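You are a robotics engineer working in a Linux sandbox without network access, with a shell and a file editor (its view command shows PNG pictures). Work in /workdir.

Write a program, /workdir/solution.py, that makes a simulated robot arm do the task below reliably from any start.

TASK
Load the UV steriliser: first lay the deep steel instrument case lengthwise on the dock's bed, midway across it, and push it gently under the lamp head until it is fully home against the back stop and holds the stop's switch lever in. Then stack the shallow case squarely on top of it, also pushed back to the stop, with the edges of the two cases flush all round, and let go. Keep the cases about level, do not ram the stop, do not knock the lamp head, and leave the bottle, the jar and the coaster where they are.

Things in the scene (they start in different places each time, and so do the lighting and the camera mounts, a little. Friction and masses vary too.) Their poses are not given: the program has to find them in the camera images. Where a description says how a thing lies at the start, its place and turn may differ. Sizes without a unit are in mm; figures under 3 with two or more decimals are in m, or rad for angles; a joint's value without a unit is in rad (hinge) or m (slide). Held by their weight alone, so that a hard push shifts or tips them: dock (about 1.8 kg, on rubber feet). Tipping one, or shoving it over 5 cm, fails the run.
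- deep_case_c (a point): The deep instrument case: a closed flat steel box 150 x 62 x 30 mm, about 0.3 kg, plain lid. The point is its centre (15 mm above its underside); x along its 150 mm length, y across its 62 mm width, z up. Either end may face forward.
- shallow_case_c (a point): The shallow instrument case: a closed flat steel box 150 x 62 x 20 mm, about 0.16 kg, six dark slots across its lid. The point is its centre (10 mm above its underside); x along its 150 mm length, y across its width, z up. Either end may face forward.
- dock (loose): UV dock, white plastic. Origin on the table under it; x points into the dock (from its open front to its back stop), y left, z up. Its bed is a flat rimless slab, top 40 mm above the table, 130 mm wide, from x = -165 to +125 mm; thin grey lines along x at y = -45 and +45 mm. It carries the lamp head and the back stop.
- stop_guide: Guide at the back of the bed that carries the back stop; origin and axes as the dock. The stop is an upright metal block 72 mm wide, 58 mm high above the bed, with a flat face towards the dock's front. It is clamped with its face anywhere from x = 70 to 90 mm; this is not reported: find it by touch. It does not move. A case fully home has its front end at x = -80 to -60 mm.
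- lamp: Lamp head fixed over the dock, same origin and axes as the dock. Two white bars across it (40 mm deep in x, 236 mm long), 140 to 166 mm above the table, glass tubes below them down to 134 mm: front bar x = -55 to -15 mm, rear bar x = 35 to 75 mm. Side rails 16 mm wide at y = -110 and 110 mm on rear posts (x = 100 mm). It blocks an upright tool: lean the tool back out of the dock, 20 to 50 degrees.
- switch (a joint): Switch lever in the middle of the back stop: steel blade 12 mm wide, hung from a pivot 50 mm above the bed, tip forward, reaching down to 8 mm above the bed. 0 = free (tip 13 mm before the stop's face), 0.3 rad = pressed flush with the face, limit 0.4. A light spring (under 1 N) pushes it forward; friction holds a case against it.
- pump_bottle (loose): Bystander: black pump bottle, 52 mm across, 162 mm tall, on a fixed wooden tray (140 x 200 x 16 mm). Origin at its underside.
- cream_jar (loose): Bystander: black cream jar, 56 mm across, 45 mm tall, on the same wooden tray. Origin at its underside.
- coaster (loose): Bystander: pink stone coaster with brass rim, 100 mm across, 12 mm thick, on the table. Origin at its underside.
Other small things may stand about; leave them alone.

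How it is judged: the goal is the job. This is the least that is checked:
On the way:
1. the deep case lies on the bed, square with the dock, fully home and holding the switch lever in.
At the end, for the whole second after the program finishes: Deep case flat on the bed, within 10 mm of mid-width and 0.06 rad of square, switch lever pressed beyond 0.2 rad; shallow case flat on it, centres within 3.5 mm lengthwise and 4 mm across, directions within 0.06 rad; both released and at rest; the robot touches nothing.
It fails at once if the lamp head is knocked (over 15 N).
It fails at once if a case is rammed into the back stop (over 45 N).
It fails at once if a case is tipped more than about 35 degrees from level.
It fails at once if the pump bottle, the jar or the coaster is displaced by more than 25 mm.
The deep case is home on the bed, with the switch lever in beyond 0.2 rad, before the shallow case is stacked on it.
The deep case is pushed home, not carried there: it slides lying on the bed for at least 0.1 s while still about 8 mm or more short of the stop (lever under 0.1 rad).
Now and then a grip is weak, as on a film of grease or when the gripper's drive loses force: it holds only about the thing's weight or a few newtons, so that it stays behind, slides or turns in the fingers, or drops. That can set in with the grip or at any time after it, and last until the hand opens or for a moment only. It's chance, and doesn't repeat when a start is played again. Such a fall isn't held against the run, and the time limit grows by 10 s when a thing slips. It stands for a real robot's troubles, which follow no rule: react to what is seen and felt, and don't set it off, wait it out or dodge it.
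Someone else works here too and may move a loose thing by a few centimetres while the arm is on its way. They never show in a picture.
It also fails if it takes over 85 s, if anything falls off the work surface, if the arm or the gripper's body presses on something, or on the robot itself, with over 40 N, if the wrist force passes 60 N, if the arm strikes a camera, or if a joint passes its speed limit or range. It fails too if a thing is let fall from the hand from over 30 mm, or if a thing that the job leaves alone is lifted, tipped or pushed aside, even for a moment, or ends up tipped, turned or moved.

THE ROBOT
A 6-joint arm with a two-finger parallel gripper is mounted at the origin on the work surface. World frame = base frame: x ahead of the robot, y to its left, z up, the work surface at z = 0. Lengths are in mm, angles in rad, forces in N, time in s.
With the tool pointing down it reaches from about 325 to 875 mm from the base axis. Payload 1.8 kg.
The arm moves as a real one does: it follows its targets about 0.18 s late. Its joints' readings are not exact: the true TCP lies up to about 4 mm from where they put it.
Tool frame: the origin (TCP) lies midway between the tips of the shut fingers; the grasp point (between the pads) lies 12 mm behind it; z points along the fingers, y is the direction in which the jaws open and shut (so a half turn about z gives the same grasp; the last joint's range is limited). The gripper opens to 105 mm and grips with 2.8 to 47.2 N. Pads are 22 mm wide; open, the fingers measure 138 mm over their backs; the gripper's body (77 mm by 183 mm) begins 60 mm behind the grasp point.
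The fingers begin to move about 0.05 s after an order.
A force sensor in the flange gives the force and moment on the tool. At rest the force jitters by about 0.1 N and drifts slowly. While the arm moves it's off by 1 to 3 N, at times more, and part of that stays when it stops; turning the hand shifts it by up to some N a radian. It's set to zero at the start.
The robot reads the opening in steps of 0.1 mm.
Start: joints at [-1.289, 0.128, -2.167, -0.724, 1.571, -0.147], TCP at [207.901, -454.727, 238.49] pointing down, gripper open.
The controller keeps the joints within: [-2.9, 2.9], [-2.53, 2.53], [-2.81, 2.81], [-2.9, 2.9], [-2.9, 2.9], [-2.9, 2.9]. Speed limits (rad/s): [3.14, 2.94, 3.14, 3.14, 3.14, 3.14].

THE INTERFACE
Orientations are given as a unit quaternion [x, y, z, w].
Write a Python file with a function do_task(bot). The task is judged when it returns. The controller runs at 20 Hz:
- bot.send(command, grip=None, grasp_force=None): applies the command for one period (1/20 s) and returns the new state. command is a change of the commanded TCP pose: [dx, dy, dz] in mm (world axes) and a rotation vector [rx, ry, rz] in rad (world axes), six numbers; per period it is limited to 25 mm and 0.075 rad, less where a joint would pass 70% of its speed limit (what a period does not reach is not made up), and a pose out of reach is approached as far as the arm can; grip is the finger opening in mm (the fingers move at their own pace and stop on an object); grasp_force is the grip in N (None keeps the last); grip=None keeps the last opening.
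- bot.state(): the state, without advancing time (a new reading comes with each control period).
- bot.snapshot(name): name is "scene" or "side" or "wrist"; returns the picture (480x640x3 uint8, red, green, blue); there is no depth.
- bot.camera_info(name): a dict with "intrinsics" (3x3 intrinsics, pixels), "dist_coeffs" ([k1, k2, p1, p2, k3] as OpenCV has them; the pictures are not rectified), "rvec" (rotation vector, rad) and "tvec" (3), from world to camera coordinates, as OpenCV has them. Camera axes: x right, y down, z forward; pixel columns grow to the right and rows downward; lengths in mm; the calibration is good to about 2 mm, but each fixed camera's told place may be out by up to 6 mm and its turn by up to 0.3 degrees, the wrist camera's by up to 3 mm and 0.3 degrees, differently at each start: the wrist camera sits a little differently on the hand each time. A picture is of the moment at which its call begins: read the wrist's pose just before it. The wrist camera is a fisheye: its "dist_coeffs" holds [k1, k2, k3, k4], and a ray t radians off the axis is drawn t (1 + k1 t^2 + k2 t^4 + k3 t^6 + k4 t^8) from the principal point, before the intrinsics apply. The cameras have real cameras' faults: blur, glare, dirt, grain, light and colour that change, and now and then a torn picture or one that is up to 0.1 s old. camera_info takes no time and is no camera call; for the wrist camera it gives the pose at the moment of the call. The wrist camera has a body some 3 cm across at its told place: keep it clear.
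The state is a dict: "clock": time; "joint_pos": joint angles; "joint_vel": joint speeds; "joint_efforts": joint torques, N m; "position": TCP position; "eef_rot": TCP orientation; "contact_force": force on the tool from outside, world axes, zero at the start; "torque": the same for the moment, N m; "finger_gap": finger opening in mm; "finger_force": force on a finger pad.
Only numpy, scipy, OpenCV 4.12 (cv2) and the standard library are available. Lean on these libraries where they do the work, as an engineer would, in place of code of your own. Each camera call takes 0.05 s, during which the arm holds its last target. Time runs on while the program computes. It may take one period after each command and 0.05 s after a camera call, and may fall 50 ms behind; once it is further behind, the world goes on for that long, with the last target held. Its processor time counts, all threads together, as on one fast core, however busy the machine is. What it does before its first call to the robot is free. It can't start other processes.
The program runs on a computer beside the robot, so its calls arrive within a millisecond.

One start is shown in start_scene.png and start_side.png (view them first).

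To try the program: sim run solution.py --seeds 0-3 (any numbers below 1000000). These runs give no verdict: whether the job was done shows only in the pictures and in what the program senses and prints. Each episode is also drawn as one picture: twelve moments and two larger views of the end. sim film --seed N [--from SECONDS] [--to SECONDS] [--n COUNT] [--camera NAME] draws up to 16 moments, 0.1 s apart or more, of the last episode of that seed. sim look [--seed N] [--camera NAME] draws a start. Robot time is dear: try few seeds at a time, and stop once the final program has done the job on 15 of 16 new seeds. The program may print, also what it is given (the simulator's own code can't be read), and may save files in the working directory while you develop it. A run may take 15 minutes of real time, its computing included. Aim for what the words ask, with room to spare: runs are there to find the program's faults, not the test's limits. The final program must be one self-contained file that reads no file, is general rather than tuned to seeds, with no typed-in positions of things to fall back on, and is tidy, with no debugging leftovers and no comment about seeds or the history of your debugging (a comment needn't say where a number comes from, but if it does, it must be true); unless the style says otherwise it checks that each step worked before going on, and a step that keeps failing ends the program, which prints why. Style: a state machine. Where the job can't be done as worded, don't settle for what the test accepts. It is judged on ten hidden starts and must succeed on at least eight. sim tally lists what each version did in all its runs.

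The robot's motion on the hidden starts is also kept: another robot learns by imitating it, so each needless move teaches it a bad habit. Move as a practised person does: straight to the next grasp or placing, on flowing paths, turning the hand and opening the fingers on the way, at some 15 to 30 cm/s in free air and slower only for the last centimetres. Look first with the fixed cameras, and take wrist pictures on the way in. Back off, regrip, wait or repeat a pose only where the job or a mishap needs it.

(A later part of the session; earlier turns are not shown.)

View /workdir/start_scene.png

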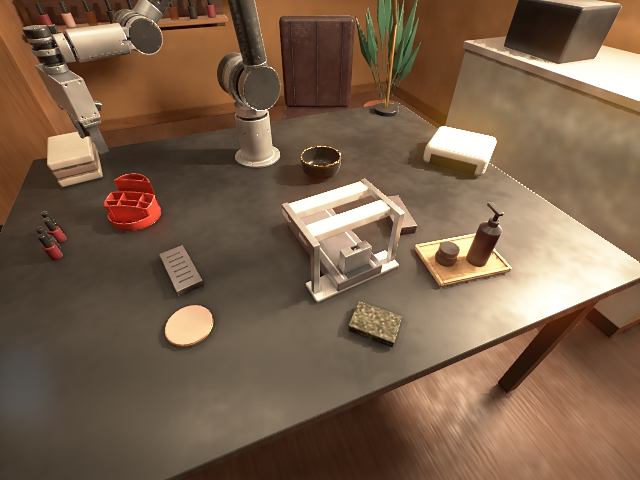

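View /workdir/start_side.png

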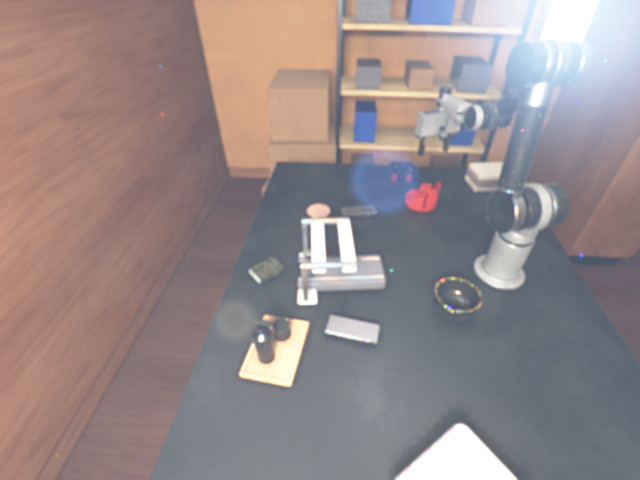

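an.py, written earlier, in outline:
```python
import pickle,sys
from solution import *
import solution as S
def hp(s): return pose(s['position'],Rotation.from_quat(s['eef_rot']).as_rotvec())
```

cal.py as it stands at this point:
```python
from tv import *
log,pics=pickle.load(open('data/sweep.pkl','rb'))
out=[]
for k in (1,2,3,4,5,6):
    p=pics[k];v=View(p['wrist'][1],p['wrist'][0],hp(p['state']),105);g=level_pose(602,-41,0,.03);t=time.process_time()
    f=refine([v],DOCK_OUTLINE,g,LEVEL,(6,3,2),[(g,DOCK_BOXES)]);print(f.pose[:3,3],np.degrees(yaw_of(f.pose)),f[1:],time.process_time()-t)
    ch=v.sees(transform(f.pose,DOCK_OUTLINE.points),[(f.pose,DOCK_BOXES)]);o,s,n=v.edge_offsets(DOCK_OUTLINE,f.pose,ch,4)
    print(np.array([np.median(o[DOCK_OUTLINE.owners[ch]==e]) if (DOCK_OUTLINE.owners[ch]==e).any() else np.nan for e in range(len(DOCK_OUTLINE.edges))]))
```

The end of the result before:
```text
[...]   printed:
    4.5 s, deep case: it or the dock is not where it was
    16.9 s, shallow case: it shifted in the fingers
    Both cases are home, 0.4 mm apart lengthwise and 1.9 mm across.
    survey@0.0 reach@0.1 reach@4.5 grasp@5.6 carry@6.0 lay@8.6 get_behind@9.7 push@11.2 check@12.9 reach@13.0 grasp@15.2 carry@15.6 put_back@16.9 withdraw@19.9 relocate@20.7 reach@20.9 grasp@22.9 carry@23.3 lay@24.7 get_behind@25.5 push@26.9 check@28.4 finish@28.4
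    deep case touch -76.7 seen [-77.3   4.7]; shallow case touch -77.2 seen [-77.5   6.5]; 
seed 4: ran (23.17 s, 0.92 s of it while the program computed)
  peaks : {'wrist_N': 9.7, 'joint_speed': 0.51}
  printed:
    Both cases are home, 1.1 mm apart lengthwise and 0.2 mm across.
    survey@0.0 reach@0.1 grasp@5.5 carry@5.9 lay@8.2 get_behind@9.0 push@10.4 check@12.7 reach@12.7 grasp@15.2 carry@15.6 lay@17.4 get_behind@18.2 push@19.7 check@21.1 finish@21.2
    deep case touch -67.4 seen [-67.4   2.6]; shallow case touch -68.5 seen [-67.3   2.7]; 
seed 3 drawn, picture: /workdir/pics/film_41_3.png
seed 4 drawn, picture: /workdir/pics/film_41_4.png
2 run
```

```bash
cd /workdir; python3 an.py p 3 5 30 | cut -c1-150; python3 an.py s 3 7.6 13.2 | cut -c1-150; python3 - <<'E'
import subprocess,cv2,numpy as np
o=[]
for a,b in((8.6,13),(15.4,17),(24.7,28.5)):
    subprocess.run(['python3','an.py','p','3',str(a),str(b)],capture_output=True);o.append(cv2.imread('pics/an.png')[:400])
cv2.imwrite('pics/an.png',np.vstack(o))
E
```

View /workdir/pics/an.png

View /workdir/pics/film_41_3.png

```text
5.18 reach  | PLAIN [410.1 341.2  30.3] yaw9.2 tilt0 s1.00 n34
5.68 grasp 
5.73 grasp  | DOCK_ [603.0 -41.7  -0.0] yaw1.9 tilt0 s0.96 n181
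5.98 grasp  | PLAIN [410.3 340.3  30.5] yaw9.2 tilt0 s1.00 n30
6.48 carry  | PLAIN [409.4 339.0  39.0] yaw9.7 tilt0 s1.00 n27
6.88 carry  | PLAIN [432.1 270.5  70.3] yaw8.4 tilt1 s1.00 n27
7.28 carry  | PLAIN [462.3 179.8  76.3] yaw5.0 tilt0 s1.00 n27
7.63 carry  | DOCK_ [600.9 -45.5   2.3] yaw1.8 tilt0 s0.69 n172 | PLAIN [485.4 100.1  79.0] yaw2.6 tilt1 s0.96 n27
8.09 carry  | DOCK_ [600.8 -44.3   2.0] yaw1.9 tilt0 s0.68 n132 | PLAIN [512.2   6.3  81.5] yaw1.9 tilt1 s0.78 n9
8.70 lay  | DOCK_ [600.6 -42.9   1.7] yaw1.6 tilt0 s0.78 n138 | PLAIN [530.9 -46.3  80.6] yaw1.9 tilt0 s0.00 n0
10.80 get_behind  | DOCK_ [600.1 -43.9   0.7] yaw2.0 tilt0 s0.69 n154 | PLAIN [531.6 -43.0  72.2] yaw1.7 tilt0 s0.94 n54
12.93 check  | DOCK_ [601.3 -44.3   1.0] yaw1.8 tilt0 s0.73 n149 | PLAIN [599.0 -39.7  69.8] yaw1.8 tilt0 s0.77 n22
13.73 reach  | DOCK_ [601.2 -44.7   1.7] yaw1.8 tilt0 s0.77 n162 | SLOTT [ 528.0 -247.3   23.9] yaw-5.3 tilt0 s0.84 n81
14.03 reach  | DOCK_ [600.9 -45.5   2.3] yaw1.7 tilt0 s0.74 n162 | SLOTT [ 527.8 -249.1   22.5] yaw-3.7 tilt0 s0.73 n71
14.37 reach  | DOCK_ [600.8 -47.1   2.2] yaw1.9 tilt0 s0.72 n142 | SLOTT [ 527.5 -247.4   23.7] yaw-5.2 tilt0 s0.81 n73
14.70 reach  | SLOTT [ 527.2 -248.5   23.1] yaw-4.9 tilt0 s1.00 n74
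15.20 grasp 
15.25 grasp  | DOCK_ [604.4 -42.1  -0.0] yaw1.8 tilt0 s0.90 n181
15.50 grasp  | SLOTT [ 527.1 -249.5   22.2] yaw-4.8 tilt0 s1.00 n61
16.00 carry  | SLOTT [ 526.2 -248.7   39.5] yaw-4.6 tilt0 s1.00 n61
16.40 carry  | DOCK_ [601.2 -44.8   1.6] yaw1.9 tilt0 s0.65 n136 | SLOTT [ 531.9 -183.6   91.7] yaw-1.3 tilt0 s1.00 n61
16.86 carry  | SLOTT [536.9 -90.8 103.2] yaw1.8 tilt4 s0.96 n24
20.86 relocate  | SLOTT [ 530.6 -194.5   22.7] yaw-2.2 tilt2 s1.00 n78
21.57 reach  | DOCK_ [600.6 -44.1   2.4] yaw1.8 tilt0 s0.72 n152 | SLOTT [ 531.2 -194.9   22.6] yaw-2.0 tilt0 s0.98 n90
22.22 reach  | DOCK_ [601.1 -44.4   1.5] yaw1.8 tilt0 s0.82 n140 | SLOTT [ 531.1 -195.1   22.4] yaw-1.9 tilt0 s1.00 n78
22.42 reach  | SLOTT [ 531.0 -194.9   22.6] yaw-2.1 tilt0 s1.00 n76
22.92 grasp 
22.97 grasp  | DOCK_ [604.4 -42.1  -0.0] yaw1.8 tilt0 s0.88 n181
23.22 grasp  | SLOTT [ 531.2 -196.1   22.0] yaw-2.0 tilt0 s1.00 n61
23.72 carry  | SLOTT [ 531.8 -191.9   41.7] yaw-1.6 tilt0 s1.00 n61
24.12 carry  | DOCK_ [601.2 -44.8   3.0] yaw1.7 tilt0 s0.71 n139 | SLOTT [ 537.8 -126.3   97.1] yaw0.7 tilt0 s0.89 n18
24.82 lay  | DOCK_ [602.0 -43.5   1.4] yaw1.9 tilt0 s0.87 n141 | SLOTT [539.1 -43.4 101.6] yaw1.8 tilt1 s0.90 n21
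26.57 get_behind  | DOCK_ [601.6 -43.9   0.9] yaw1.9 tilt0 s0.83 n180 | SLOTT [539.8 -40.5  92.5] yaw2.0 tilt0 s0.89 n85
28.38 check  | DOCK_ [602.7 -43.7   1.1] yaw2.2 tilt0 s0.85 n156 | SLOTT [600.0 -37.3  89.9] yaw2.2 tilt0 s0.77 n30
28.98 end 
29.02 end 
29.07 end 
7.63 carry  [-108.3  148.6   64.0] l22 c [  3.1 -11.6   0.7] lag [ 10.1 -42.1   1.4] F [-1.7  1.3 -4.0] g61.8 f42
7.79 carry  [-102.5  116.5   66.3] l22 c [  5.4 -19.5   0.8] lag [  9.7 -29.5  -0.2] F [-2.9 -1.4 -3.2] g61.8 f42
7.84 carry  [-101.5  110.6   66.4] l22 c [  5.2 -18.7   0.5] lag [ 13.8 -42.3   0.3] F [-3.9  0.4 -3.5] g61.8 f42
7.89 carry  [-99.2 102.1  66.0] l22 c [  3.4 -12.2   0.1] lag [ 15.0 -46.0   0.7] F [-3.5  1.2 -2.0] g61.8 f42
7.94 carry  [-95.8  90.4  66.0] l22 c [  3.0 -10.9   0.0] lag [ 14.6 -45.3   0.7] F [-3.3  1.9 -3.4] g61.8 f42
7.99 carry  [-92.1  77.6  66.4] l22 c [ 2.6 -9.6 -0.1] lag [ 13.4 -42.1   0.3] F [-3.8  0.3 -3.5] g61.8 f42
8.04 carry  [-88.5  65.0  66.9] l22 c [ 2.3 -8.4 -0.1] lag [ 12.1 -37.9  -0.3] F [-2.5 -0.0 -4.0] g61.8 f42
8.09 carry  [-85.3  53.5  67.2] l22 c [ 2.0 -7.2 -0.2] lag [ 10.9 -33.6  -0.9] F [-1.5  0.3 -3.4] g61.8 f42
8.25 carry  [-78.4  27.9  67.8] l22 c [ 2.3 -8.3 -0.4] lag [  6.4 -16.3  -1.8] F [-2.9  0.5 -4.0] g61.8 f42
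8.30 carry  [-77.0  23.8  67.5] l22 c [ 1.7 -5.9 -0.5] lag [  6.6 -18.2  -2.1] F [-3.3  1.2 -2.4] g61.8 f42
8.35 carry  [-75.4  19.4  67.0] l22 c [ 0.7 -2.6 -0.4] lag [  5.7 -16.4  -1.9] F [-1.7  0.8 -3.5] g61.8 f42
8.40 carry  [-73.7  14.5  66.5] l22 c [ 0.3 -1.2 -0.3] lag [  4.3 -12.6  -1.8] F [-2.8 -1.2 -3.3] g61.8 f42
8.45 carry  [-72.2   9.9  66.2] l22 c [ 0.2 -0.6 -0.3] lag [ 3.0 -8.6 -1.8] F [-2.1 -0.2 -3.9] g61.8 f42
8.50 carry  [-71.1   6.4  66.0] l22 c [ 0.2 -0.6 -0.3] lag [ 2.1 -5.7 -1.9] F [-2.0 -0.1 -3.8] g61.8 f42
8.55 carry  [-70.2   3.9  65.9] l22 c [ 0.2 -0.6 -0.3] lag [ 1.4 -3.8 -2.1] F [-1.8 -0.0 -4.3] g61.8 f42
8.60 lay    [-69.6   2.2  65.9] l22 c [ 0.0  0.0 -1.0] lag [ 0.8 -2.1 -3.1] F [-2.0  0.6 -3.9] g61.8 f42
8.65 lay    [-69.1   1.1  66.0] l22 c [ 0.0  0.0 -1.0] lag [ 0.3 -1.0 -4.3] F [-2.1  0.8 -3.8] g61.8 f42
8.70 lay    [-68.4   0.3  66.4] l22 c [ 0.0  0.0 -1.0] lag [-0.3 -0.3 -5.6] F [-2.4  0.6 -4.0] g61.8 f42
8.80 lay    [-67.6  -0.4  66.3] l23 c [-0.2  1.9  0.0] lag [-1.3  2.3 -5.5] F [-2.5  0.7 -3.6] g61.8 f42
8.85 lay    [-67.8  -0.3  65.2] l22 c [ 0.0  0.1 -0.4] lag [-1.1  2.4 -4.8] F [-2.4  0.4 -3.9] g61.8 f42
8.90 lay    [-68.3  -0.1  63.6] l22 c [ 0.0  0.1 -0.4] lag [-0.6  2.4 -3.7] F [-2.1 -0.1 -4.3] g61.8 f42
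8.95 lay    [-68.9   0.0  62.0] l22 c [ 0.0  0.1 -0.4] lag [-0.0  2.4 -2.5] F [-1.9  0.3 -3.7] g61.8 f42
9.00 lay    [-69.3   0.2  60.9] l22 c [ 0.0  0.1 -0.4] lag [ 0.3  2.4 -1.8] F [-1.6 -0.0 -4.2] g61.8 f42
9.05 lay    [-69.3   0.2  60.5] l22 c [ 0.0  0.1 -0.4] lag [ 0.3  2.6 -1.8] F [-2.1  0.8 -4.2] g61.8 f42
9.10 lay    [-69.3   0.0  60.1] l22 c [ 0.0  0.1 -0.4] lag [ 0.3  2.9 -1.8] F [-1.7  0.7 -3.9] g61.8 f42
9.15 lay    [-69.3  -0.2  59.7] l22 c [ 0.0  0.1 -0.4] lag [ 0.3  3.2 -1.8] F [-2.1  0.0 -3.7] g61.8 f42
9.20 lay    [-69.3  -0.3  59.4] l22 c [ 0.0  0.1 -0.4] lag [ 0.3  3.5 -1.9] F [-2.3  0.2 -3.9] g61.8 f42
9.25 lay    [-69.3  -0.4  59.1] l22 c [ 0.0  0.1 -0.4] lag [ 0.3  3.7 -1.9] F [-2.6  0.4 -3.5] g61.8 f42
9.30 lay    [-69.3  -0.3  58.8] l22 c [ 0.0  0.1 -0.4] lag [ 0.3  3.8 -2.0] F [-2.6  0.1 -3.3] g61.8 f42
9.35 lay    [-69.2   0.2  58.4] l22 c [ 0.0  0.1 -0.4] lag [ 0.2  3.4 -2.1] F [-2.8  0.3 -3.8] g61.8 f42
9.40 lay    [-69.1   0.9  58.0] l22 c [ 0.0  0.1 -0.4] lag [ 0.1  2.9 -2.1] F [-2.6  0.0 -3.7] g61.8 f42
9.45 lay    [-69.0   1.6  57.7] l22 c [ 0.0  0.0 -0.4] lag [ 0.1  2.3 -2.1] F [-2.6 -0.2 -3.5] g61.8 f42
9.50 lay    [-69.0   2.1  57.3] l22 c [ 0.0  0.0 -1.0] lag [ 0.0  1.7 -2.7] F [-2.0 -0.4 -3.2] g61.8 f42
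9.55 lay    [-68.9   2.5  56.9] l22 c [-0.0 -0.0 -1.0] lag [-0.1  1.3 -3.3] F [-2.4 -0.0 -3.3] g61.8 f42
9.60 lay    [-68.8   2.8  56.4] l22 c [-0.0 -0.1 -1.0] lag [-0.2  0.9 -3.9] F [-2.5  0.1 -3.1] g61.8 f42
9.65 lay    [-68.4   2.8  56.3] l22 c [-0.0 -0.1 -1.0] lag [-0.5  0.7 -4.7] F [-3.6  0.1  1.5] g61.8 f42
9.70 lay    [-68.0   2.7  56.2] l23 c [-0.0 -0.1 -1.0] lag [-1.0  0.7 -5.7] F [-4.7  0.5  7.1] g61.8 f42
9.75 get_be [-67.5   2.6  56.2] l23 c [0.0 0.0 5.7] lag [-1.5  0.8  0.0] F [-4.7  0.9 12.4] g61.8 f42
9.80 get_be [-67.7   2.7  55.4] l23 c [0.0 0.0 0.0] lag [-1.3  0.7  0.8] F [-2.4  0.4 -0.6] g65.9 f0
9.85 get_be [-67.7   2.7  55.4] l23 c [0.0 0.0 0.0] lag [-1.3  0.7  0.8] F [-2.1  0.3 -0.6] g72.1 f0
9.90 get_be [-67.8   2.7  55.1] l23 c [-0.9 -0.0 -0.1] lag [-2.0  0.7  1.1] F [-2.2 -0.1 -0.1] g74.7 f0
9.95 get_be [-68.1   2.8  54.6] l22 c [-2.4 -0.0 -0.2] lag [-4.2  0.6  1.4] F [-2.3  0.1 -0.6] g75.6 f0
10.00 get_be [-67.8   2.7  55.2] l23 c [-4.2 -0.0 -0.3] lag [-8.6  0.7  0.6] F [-2.0  0.2 -0.8] g75.9 f0
10.05 get_be [-68.9   3.0  55.2] l22 c [-5.9 -0.0 -0.4] lag [-13.5   0.4   0.2] F [-1.3  0.6 -0.6] g76.0 f0
10.10 get_be [-71.8   3.9  54.9] l22 c [-7.7 -0.0 -0.5] lag [-18.3  -0.6  -0.1] F [-1.1  0.5 -1.9] g76.0 f0
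10.15 get_be [-74.8   4.9  57.7] l23 c [-9.4 -0.0 -0.6] lag [-24.6  -1.5  -3.5] F [-1.8  0.3 -1.2] g76.0 f0
10.20 get_be [-78.8   5.7  60.8] l23 c [-10.0  -0.0  -0.7] lag [-30.7  -2.3  -7.3] F [-1.8  0.7  0.0] g76.0 f0
10.25 get_be [-84.6   5.9  62.6] l24 c [-10.0  -0.0  -0.7] lag [-34.9  -2.6  -9.7] F [-0.9 -0.5 -0.4] g76.0 f0
10.30 get_be [-92.1   5.9  62.8] l25 c [-10.0  -0.0  -0.7] lag [-37.3  -2.5 -10.6] F [-2.3 -0.8  0.8] g76.0 f0
10.35 get_be [-101.1    5.7   61.5] l26 c [-9.8 -0.0 -0.7] lag [-38.2  -2.4 -10.0] F [-2.3  0.4 -0.9] g76.0 f0
10.40 get_be [-111.0    5.6   59.2] l27 c [-8.4 -0.0 -0.6] lag [-36.7  -2.3  -8.2] F [-2.1  1.3 -1.3] g76.0 f0
10.45 get_be [-121.4    5.6   56.3] l27 c [-6.7 -0.0 -0.4] lag [-33.0  -2.3  -5.8] F [-3.6 -0.0 -1.6] g76.0 f0
10.50 get_be [-131.4    5.7   53.5] l27 c [-4.9 -0.0 -0.3] lag [-27.9  -2.3  -3.3] F [-4.2  0.3  0.2] g76.0 f0
10.55 get_be [-140.2    5.7   51.4] l27 c [-3.2 -0.0 -0.2] lag [-22.3  -2.4  -1.4] F [-2.9  0.8 -0.6] g76.0 f0
10.60 get_be [-147.3    5.8   50.2] l28 c [-1.4 -0.0 -0.1] lag [-16.5  -2.4  -0.3] F [-2.7 -0.3 -1.1] g76.0 f0
10.65 get_be [-152.8    5.7   49.6] l28 c [-0.3 -0.0 -0.0] lag [-11.4  -2.4   0.2] F [-3.8  0.3 -2.4] g76.0 f0
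10.70 get_be [-156.5    5.7   49.5] l28 c [0.0 0.0 0.0] lag [-7.6 -2.4  0.4] F [-2.1  0.1 -1.1] g76.0 f0
10.75 get_be [-158.8    5.7   49.6] l28 c [0.0 0.0 0.0] lag [-5.3 -2.3  0.2] F [-1.8  0.6 -1.7] g76.0 f0
10.80 get_be [-160.1    5.6   50.3] l28 c [0.0 0.0 0.0] lag [-4.0 -2.2 -0.4] F [-2.4  0.6 -0.8] g76.0 f0
10.97 get_be [-162.0    3.9   52.2] l28 c [0.0 0.0 0.0] lag [-2.1 -0.6 -2.3] F [-1.8  0.4 -1.0] g76.0 f0
11.03 get_be [-162.4    3.6   52.2] l28 c [0.0 0.0 0.0] lag [-1.8 -0.2 -2.3] F [-2.1  0.4 -0.8] g71.9 f0
11.07 get_be [-162.7    3.3   52.0] l28 c [0.0 0.0 0.0] lag [-1.4  0.1 -2.1] F [-2.0  0.6 -1.3] g64.2 f0
11.12 get_be [-163.0    3.1   51.7] l28 c [0.0 0.0 0.0] lag [-1.1  0.3 -1.9] F [-1.8  0.8 -1.2] g55.3 f0
11.18 get_be [-163.3    2.9   51.5] l28 c [0.0 0.0 0.0] lag [-0.8  0.4 -1.6] F [-2.0  0.5 -1.1] g45.9 f0
11.22 get_be [-163.5    2.9   51.3] l28 c [0.0 0.0 0.0] lag [-0.6  0.5 -1.4] F [-2.2  0.5 -0.6] g39.5 f0
11.28 push   [-163.6    2.8   51.1] l28 c [ 0.7 -0.1  0.0] lag [ 0.3  0.5 -1.2] F [-2.2  0.4 -1.0] g37.3 f0
11.32 push   [-163.7    2.8   51.1] l28 c [ 1.5 -0.0  0.0] lag [ 1.8  0.5 -1.2] F [-2.2  0.3 -1.2] g36.4 f0
11.38 push   [-163.6    2.9   51.1] l28 c [ 2.3 -0.0 -0.0] lag [ 4.0  0.4 -1.2] F [-2.0  0.6 -0.9] g36.1 f0
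11.43 push   [-163.6    3.0   51.1] l28 c [ 3.0 -0.0 -0.0] lag [ 7.0  0.3 -1.2] F [-2.2  0.4 -0.3] g36.0 f0
11.47 push   [-164.0    3.2   49.6] l28 c [ 3.8 -0.0 -0.0] lag [11.2  0.1  0.2] F [-3.5  0.8 -1.1] g36.0 f0
11.53 push   [-163.2    2.8   47.9] l27 c [ 4.5 -0.0 -0.0] lag [14.9  0.4  1.9] F [-3.0  0.8 -0.8] g36.0 f0
11.57 push   [-160.5    1.7   47.4] l27 c [ 4.5 -0.0 -0.0] lag [16.7  1.5  2.4] F [-3.2  1.1 -0.5] g36.0 f0
11.62 push   [-156.5    0.6   47.7] l28 c [ 4.5 -0.0 -0.0] lag [17.2  2.6  2.0] F [-2.2  0.4 -1.5] g36.0 f0
11.68 push   [-152.1    0.1   48.5] l28 c [ 4.5 -0.0 -0.0] lag [17.3  3.1  1.3] F [-3.5 -0.3 -1.0] g36.0 f0
11.72 push   [-147.5   -0.0   49.1] l28 c [ 4.5 -0.0 -0.0] lag [17.3  3.2  0.6] F [-3.2  0.7 -1.6] g36.0 f0
11.78 push   [-143.0    0.0   49.5] l28 c [ 4.5 -0.0 -0.0] lag [17.3  3.1  0.2] F [-3.6 -0.2 -1.6] g36.0 f0
11.82 push   [-138.6    0.1   49.6] l29 c [ 4.5 -0.0 -0.0] lag [17.3  3.0 -0.0] F [-2.9  0.7 -2.1] g36.0 f0
11.88 push   [-134.1    0.0   49.6] l29 c [ 4.5 -0.0 -0.0] lag [17.4  3.1 -0.0] F [-2.4  0.7 -1.0] g36.0 f0
11.93 push   [-129.7   -0.0   49.6] l29 c [ 4.5 -0.0 -0.0] lag [17.5  3.1 -0.0] F [-2.6  0.7 -0.3] g36.0 f0
11.97 push   [-125.2   -0.1   49.6] l29 c [ 4.4 -0.0 -0.0] lag [17.4  3.2 -0.0] F [-3.3  0.6 -1.5] g36.0 f0
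12.03 push   [-120.7   -0.1   49.5] l29 c [ 3.7 -0.0 -0.0] lag [16.7  3.2 -0.0] F [-3.0 -0.1 -1.0] g36.0 f0
12.07 push   [-116.3   -0.2   49.6] l29 c [ 3.1 -0.0 -0.0] lag [15.3  3.3 -0.0] F [-2.9 -0.5 -1.3] g36.0 f0
12.12 push   [-112.1   -0.3   49.5] l30 c [ 2.3 -0.0 -0.0] lag [13.5  3.3 -0.0] F [-2.8  0.5 -0.1] g36.0 f0
12.18 push   [-108.1   -0.1   49.6] l30 c [ 1.6 -0.0 -0.0] lag [11.1  3.2 -0.1] F [-2.8 -0.1 -0.1] g36.0 f0
12.22 push   [-104.6    0.3   49.7] l30 c [ 0.8 -0.0  0.0] lag [ 8.3  2.8 -0.2] F [-3.5 -0.1 -0.5] g36.0 f0
12.28 push   [-101.7    0.7   50.0] l30 c [ 0.8 -0.0  0.0] lag [ 6.3  2.3 -0.5] F [-3.0  0.3 -0.5] g36.0 f0
12.32 push   [-99.6   1.2  50.1] l30 c [ 0.8 -0.0  0.0] lag [ 4.9  1.8 -0.6] F [-2.7  0.1 -1.1] g36.0 f0
12.38 push   [-98.0   1.6  50.1] l30 c [ 0.8 -0.0  0.0] lag [ 4.1  1.4 -0.6] F [-3.5  0.4 -1.1] g36.0 f0
12.43 push   [-96.7   1.9  50.1] l30 c [ 0.8 -0.0  0.0] lag [ 3.6  1.1 -0.6] F [-3.1 -0.2 -1.3] g36.0 f0
12.47 push   [-95.6   2.2  50.1] l30 c [ 0.8 -0.0  0.0] lag [ 3.3  0.9 -0.6] F [-3.7 -0.2 -1.2] g36.0 f0
12.53 push   [-94.6   2.3  50.1] l30 c [ 0.8 -0.0  0.0] lag [ 3.1  0.7 -0.6] F [-3.5  0.1 -0.8] g36.0 f0
12.57 push   [-93.6   2.4  50.1] l30 c [ 0.8 -0.0  0.0] lag [ 3.0  0.6 -0.6] F [-3.0  0.5 -1.2] g36.0 f0
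12.62 push   [-92.7   2.5  50.1] l30 c [ 0.8 -0.0  0.0] lag [ 2.9  0.6 -0.6] F [-3.3 -0.2 -1.5] g36.0 f0
12.68 push   [-91.8   2.5  50.1] l30 c [ 0.8 -0.0  0.0] lag [ 2.8  0.5 -0.6] F [-3.1  0.4 -1.4] g36.0 f0
12.72 push   [-91.0   2.5  50.2] l30 c [ 0.8 -0.0  0.0] lag [ 2.7  0.5 -0.7] F [-3.1  0.6 -1.4] g36.0 f0
12.78 push   [-90.1   2.5  50.2] l30 c [ 0.8 -0.0  0.0] lag [ 2.7  0.5 -0.7] F [-3.2  0.2 -1.5] g36.0 f0
12.82 push   [-89.4   2.5  50.2] l30 c [ 0.8 -0.0  0.0] lag [ 2.7  0.5 -0.7] F [-6.5  0.2 -1.0] g36.0 f2
12.88 push   [-88.8   2.5  50.1] l30 c [ 0.8 -0.0  0.0] lag [ 3.0  0.6 -0.6] F [-10.0   0.3   0.9] g36.0 f4
12.93 push   [-88.2   2.5  50.1] l30 c [-4.0  0.0  0.0] lag [-1.7  0.5 -0.6] F [-9.4  0.3 -0.1] g36.0 f4
13.08 reach  [-87.9   2.5  50.2] l30 c [-0.4 -0.0  0.7] lag [-2.4  0.5 -0.1] F [-7.7 -0.1 -2.0] g36.0 f3
13.13 reach  [-87.9   2.5  50.3] l30 c [-0.4 -0.0  0.7] lag [-2.7  0.6  0.5] F [-8.1 -1.0 -1.0] g40.1 f3
13.18 reach  [-87.8   2.5  50.3] l30 c [-0.8 -0.0  1.4] lag [-3.6  0.5  2.0] F [-6.5 -0.7 -1.1] g47.7 f2
```

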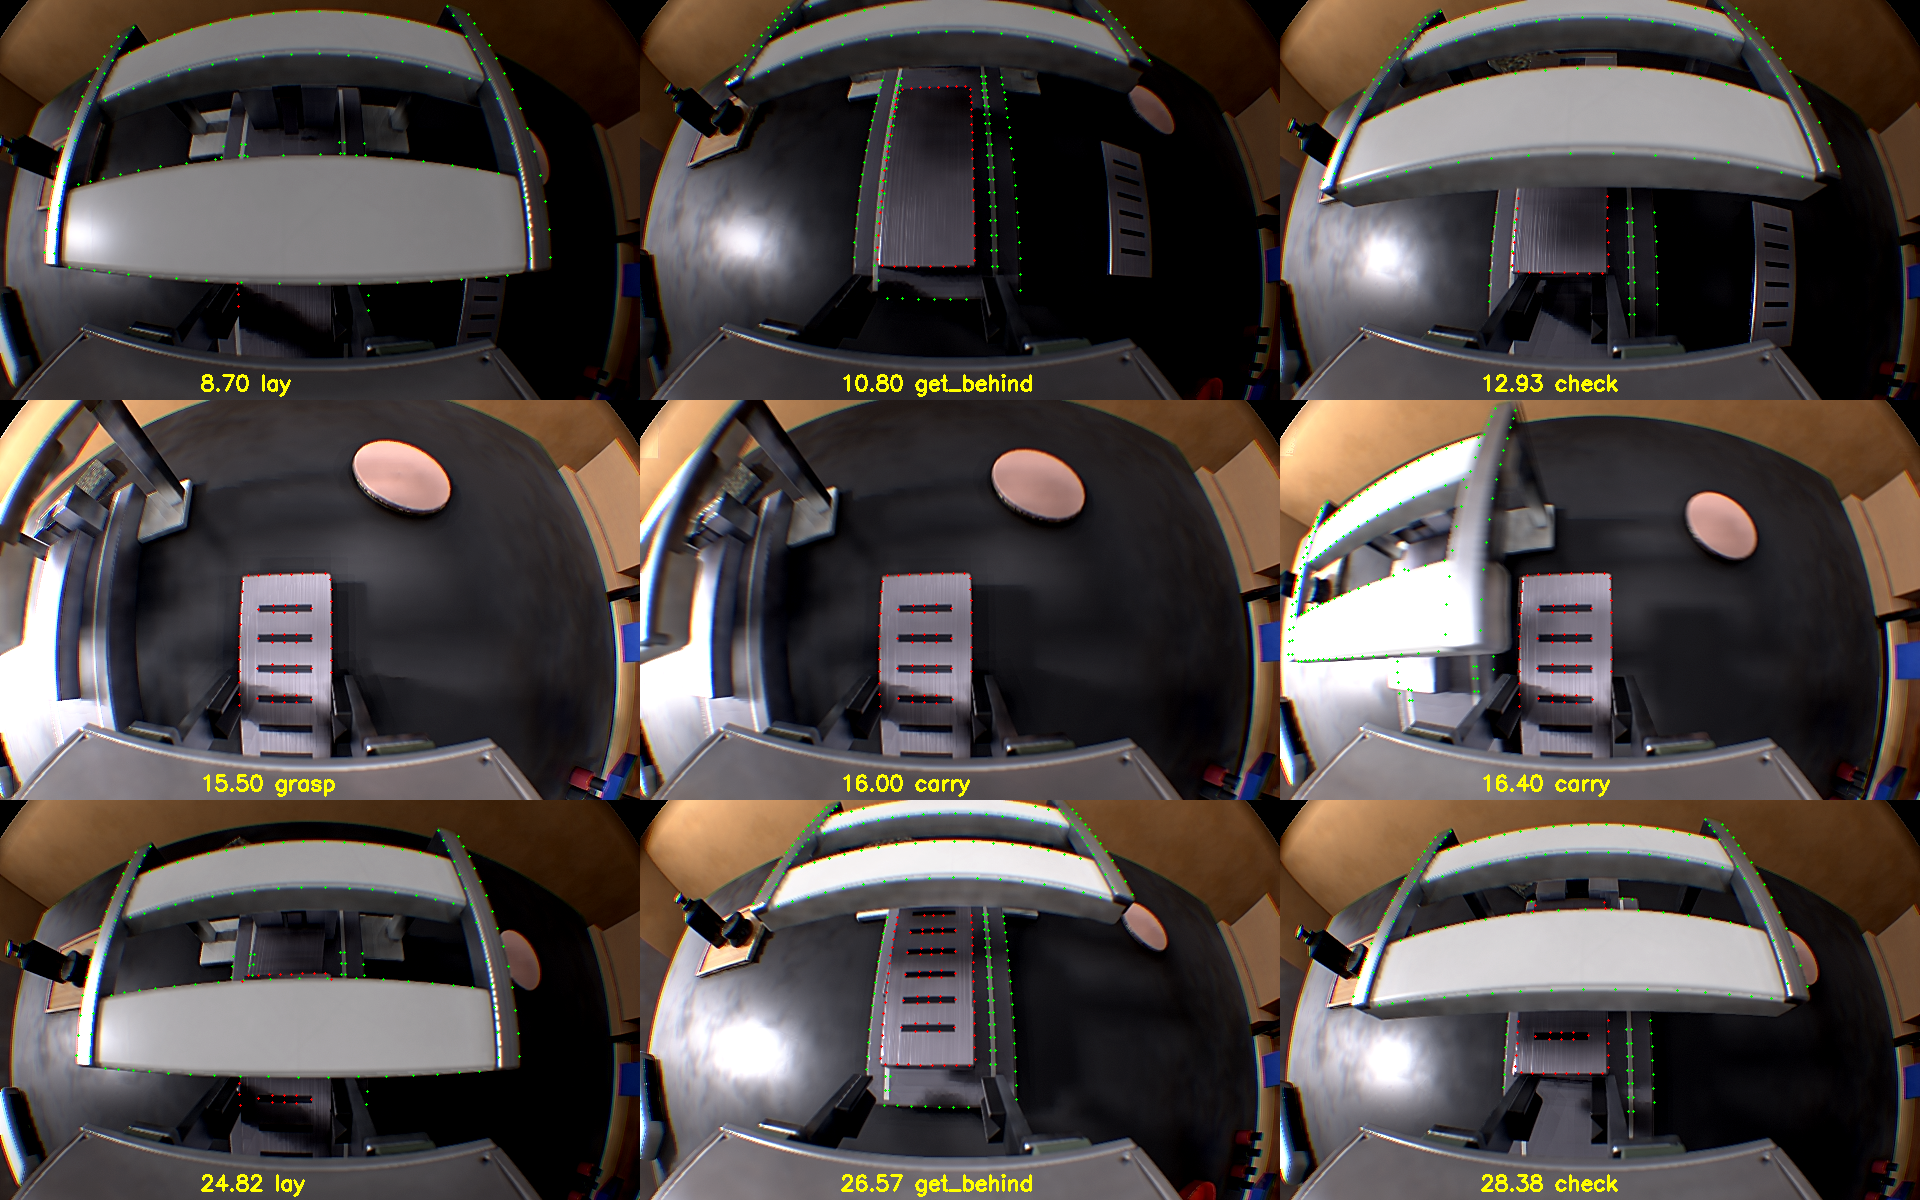

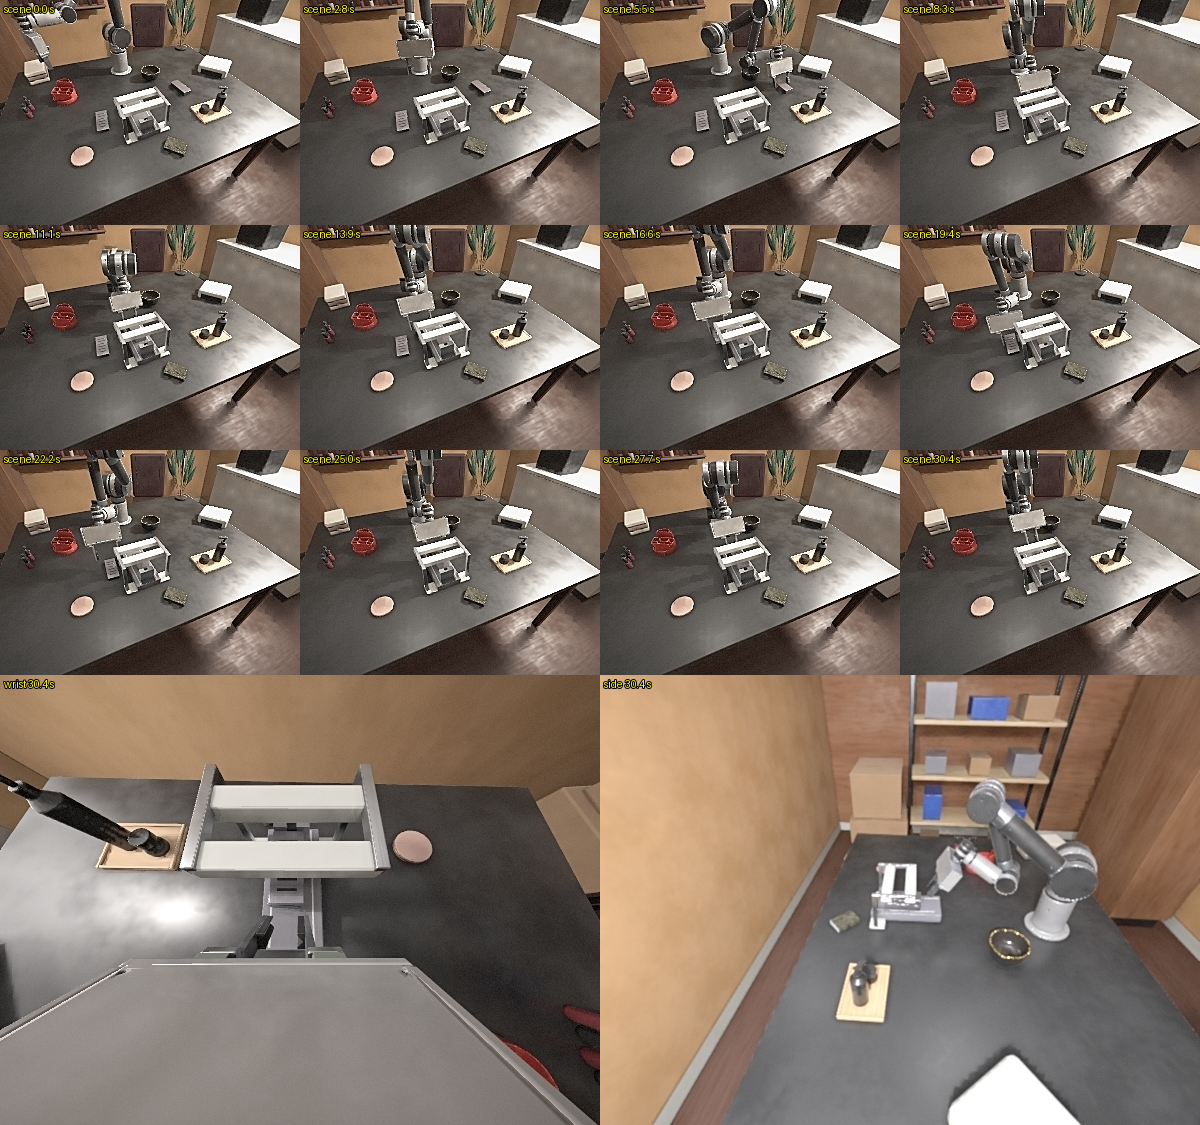

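```bash
cd /workdir; cat > dyn.py <<'E'
from an import *
from scipy.signal import lfilter
from scipy.optimize import least_squares
np.set_printoptions(precision=3,floatmode='maxprec')
im=np.full((1200,1800,3),255,np.uint8)
for n,s in enumerate(sys.argv[1:]):
    L=load(s);T=hp(L['pics'][0]['state']);t=[];qc=[];q=[]
    for st,c,g,r in L['steps']:
        T=displaced(T,c);t.append(r['clock']);qc.append(arm_joints(T)[0]);q.append(arm_joints(hp(r))[0])
    t,qc,q=map(np.array,(t,qc,q));tt=np.arange(0,t[-1],.005);C=qc[np.clip(np.searchsorted(t-.05,tt,'right')-1,0,None)]
    for j in range(6):
        def ref(p):
            x=C[:,j]-C[0,j]
            for tau in p[1:3]: a=np.exp(-.005/abs(tau));x=lfilter([1-a],[1,-a],x)
            return np.interp(t-p[0],tt,x)+C[0,j],np.interp(t-p[0],tt,np.gradient(x,.005))
        def res(p):
            x,v=ref(p);return (x-p[3]*np.tanh(v/p[4])+p[5]-q[:,j])*1000
        r=least_squares(res,[.05,.05,.06,.003,.02,0],x_scale=[.01,.01,.01,.001,.01,.001]);x,v=ref(r.x)
        print(s,j,r.x*[1,1,1,1000,1,1000],'rms',r.fun.std().round(2))
        if j==0 and n<2:
            y0=300+600*n;cv2.line(im,(0,y0),(1800,y0),(0,0,0))
            for k in range(0,23): cv2.putText(im,str(k),(k*80,y0+280),0,.5,(0,0,0))
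            for y,col in(((q[:,j]-x)*25000,(0,0,255)),(np.clip(v*2500,-260,260),(255,0,0))): cv2.polylines(im,[np.int32(np.c_[t*80,y0-y])],False,col)
cv2.imwrite('pics/dyn.png',im)
E
python3 dyn.py 3 4
```

View /workdir/pics/dyn.png

```text
3 0 [ 0.069  0.061  0.061  7.092  0.063 -0.806] rms 3.2
3 1 [ 0.108  0.068  0.036 -1.345 -0.178 -2.52 ] rms 3.93
3 2 [ 0.085  0.093  0.021  5.531  0.127 -0.626] rms 2.76
3 3 [ 0.054  0.074  0.074  3.777  0.084 -1.114] rms 3.06
3 4 [0.045 0.078 0.077 1.971 0.023 0.669] rms 1.36
3 5 [ 0.045  0.074  0.074  2.147  0.041 -0.587] rms 1.19
4 0 [ 0.083  0.057  0.057 -4.776 -0.014 -0.38 ] rms 3.18
4 1 [ 0.108  0.061  0.045  1.53   0.008 -2.995] rms 3.62
4 2 [ 0.103  0.003  0.1    3.236  0.072 -1.395] rms 2.68
4 3 [ 0.053  0.055  0.089  5.84   0.134 -1.221] rms 2.78
4 4 [0.053 0.075 0.073 1.942 0.008 0.384] rms 1.03
4 5 [ 0.048  0.075  0.075  1.843  0.01  -0.282] rms 1.27
```

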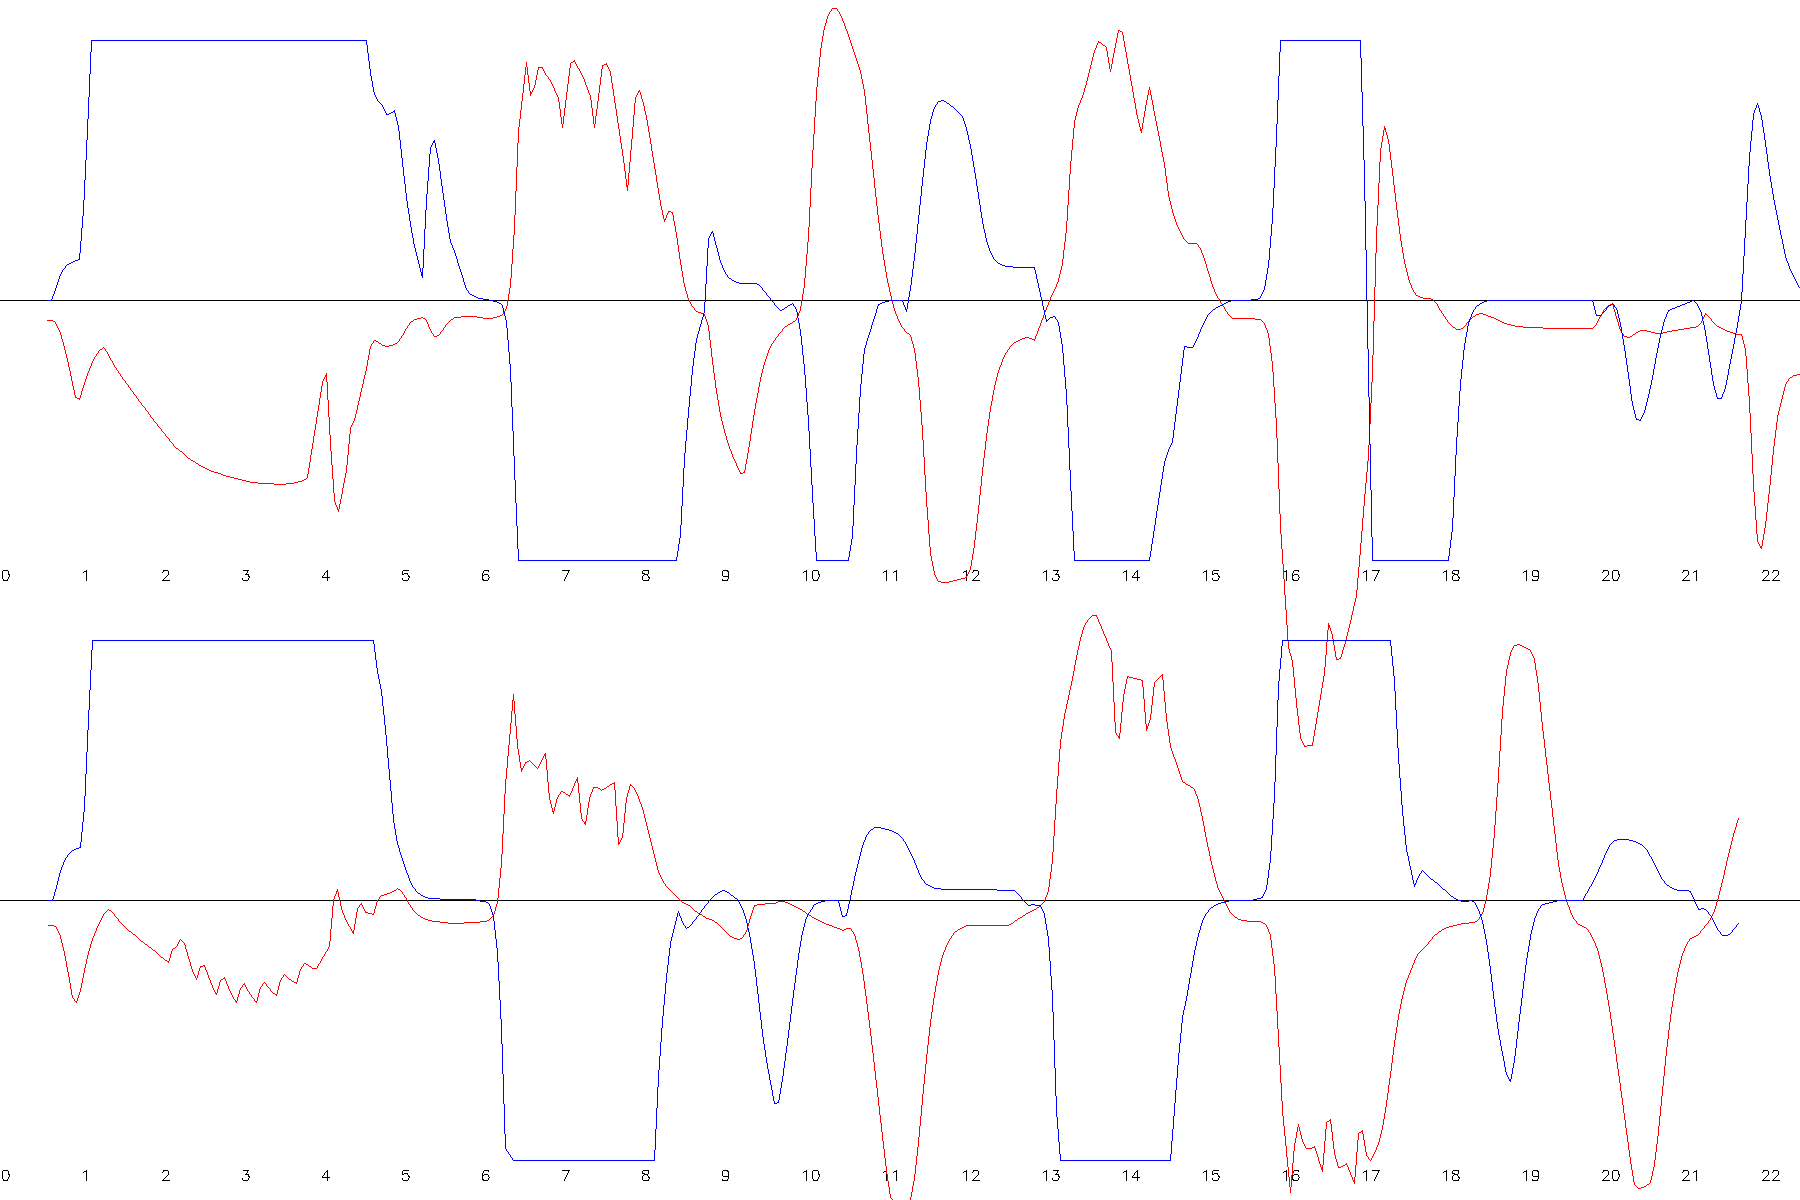

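```bash
cd /workdir; cat > cal.py <<'E'
from an import *
P=[p for s in(3,4) for p in load(s)['pics'] if p['st'] in('lay','get_behind','check')]
for z in(167,168,169,170,171,172):
  for yo,yi in((118,102),(117,102),(117,103)):
    O=Outline(band_along_y(-55,-15,-100,100,BAR_TOP,1)+band_along_y(35,75,-100,100,BAR_TOP,1)+band_along_x(-55,108,-yo,yo,z,0)+band_along_x(-55,108,-yi,yi,z,0)+[tuple(e) for e in DOCK_OUTLINE.edges[8:]],12)
    r=[]
    for p in P:
        v=View(p['im'],p['info'],hp(p['state']),p['state']['finger_gap']);f=[f for f in p['fits'] if f[0][0]=='D'][0]
        bl=f[3][:-1]+[(f[2][0],np.minimum(DOCK_BOXES,[999,999,z]))]
        F=refine([v],O,f[2][0],LEVEL,(7,4,2),bl);r.append([F.support,*F.pose[:3,3],np.degrees(yaw_of(F.pose))])
    r=np.array(r);print(z,yo,yi,'%.3f'%r[:,0].mean(),r[:,2],r[:,3].mean().round(1))
E
python3 cal.py
```

```text
167 118 102 0.685 [-44.3 -43.7 -44.2 -44.1 -43.8 -44.1 -80.2 -79.1 -80.2 -81.5 -79.4 -80.2] 1.2
167 117 102 0.697 [-43.6 -43.6 -44.2 -44.1 -43.8 -44.1 -79.7 -79.1 -80.2 -80.1 -79.5 -80.2] 1.0
167 117 103 0.708 [-44.1 -43.8 -44.3 -44.0 -43.8 -44.0 -79.8 -79.0 -80.2 -80.3 -79.7 -80.2] 0.4
168 118 102 0.685 [-44.1 -43.7 -44.3 -43.7 -43.8 -44.2 -80.1 -79.3 -80.4 -81.4 -79.0 -80.2] 1.1
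168 117 102 0.672 [-44.1 -43.6 -44.3 -45.4 -43.9 -44.1 -80.1 -79.1 -80.4 -81.2 -79.7 -80.3] 0.6
168 117 103 0.646 [-44.3 -43.8 -44.4 -44.0 -43.8 -44.2 -81.5 -79.3 -80.4 -79.9 -79.9 -80.1] 0.5
169 118 102 0.780 [-44.1 -43.6 -44.1 -43.8 -43.7 -44.1 -79.7 -79.0 -79.7 -79.8 -79.2 -79.9] 2.0
169 117 102 0.689 [-44.3 -43.6 -44.0 -43.8 -43.7 -44.0 -79.6 -79.2 -79.7 -79.8 -79.2 -79.8] 1.7
169 117 103 0.716 [-43.9 -43.6 -44.0 -43.7 -43.8 -43.8 -79.5 -79.1 -79.9 -79.7 -79.2 -79.8] 1.4
170 118 102 0.844 [-44.0 -43.6 -44.1 -43.7 -43.8 -43.9 -79.8 -79.1 -80.0 -80.0 -79.5 -80.2] 1.3
170 117 102 0.792 [-43.7 -43.6 -44.1 -43.6 -43.8 -43.9 -79.7 -79.1 -80.1 -80.0 -79.3 -80.1] 1.3
170 117 103 0.775 [-43.2 -43.6 -44.1 -43.0 -43.8 -44.1 -79.5 -79.1 -80.3 -79.5 -79.3 -80.1] 1.1
171 118 102 0.860 [-43.8 -43.8 -44.3 -43.6 -43.8 -43.9 -79.8 -79.3 -80.4 -79.8 -79.8 -80.3] 0.3
171 117 102 0.839 [-43.5 -43.7 -44.2 -43.2 -43.9 -44.0 -79.4 -79.1 -80.3 -79.5 -79.6 -80.3] 0.7
171 117 103 0.793 [-42.8 -43.6 -44.2 -42.7 -43.9 -44.0 -78.8 -79.1 -80.4 -80.3 -79.5 -80.4] 0.8
172 118 102 0.786 [-42.9 -43.8 -44.3 -43.5 -43.9 -43.7 -79.7 -79.1 -80.4 -79.8 -80.0 -80.1] -0.4
172 117 102 0.802 [-43.5 -43.8 -44.4 -43.6 -43.9 -44.0 -80.0 -79.0 -80.5 -80.1 -79.8 -80.2] 0.1
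172 117 103 0.780 [-44.1 -43.8 -44.4 -44.1 -43.9 -44.1 -80.1 -79.0 -80.5 -80.1 -79.7 -80.2] 0.2
```

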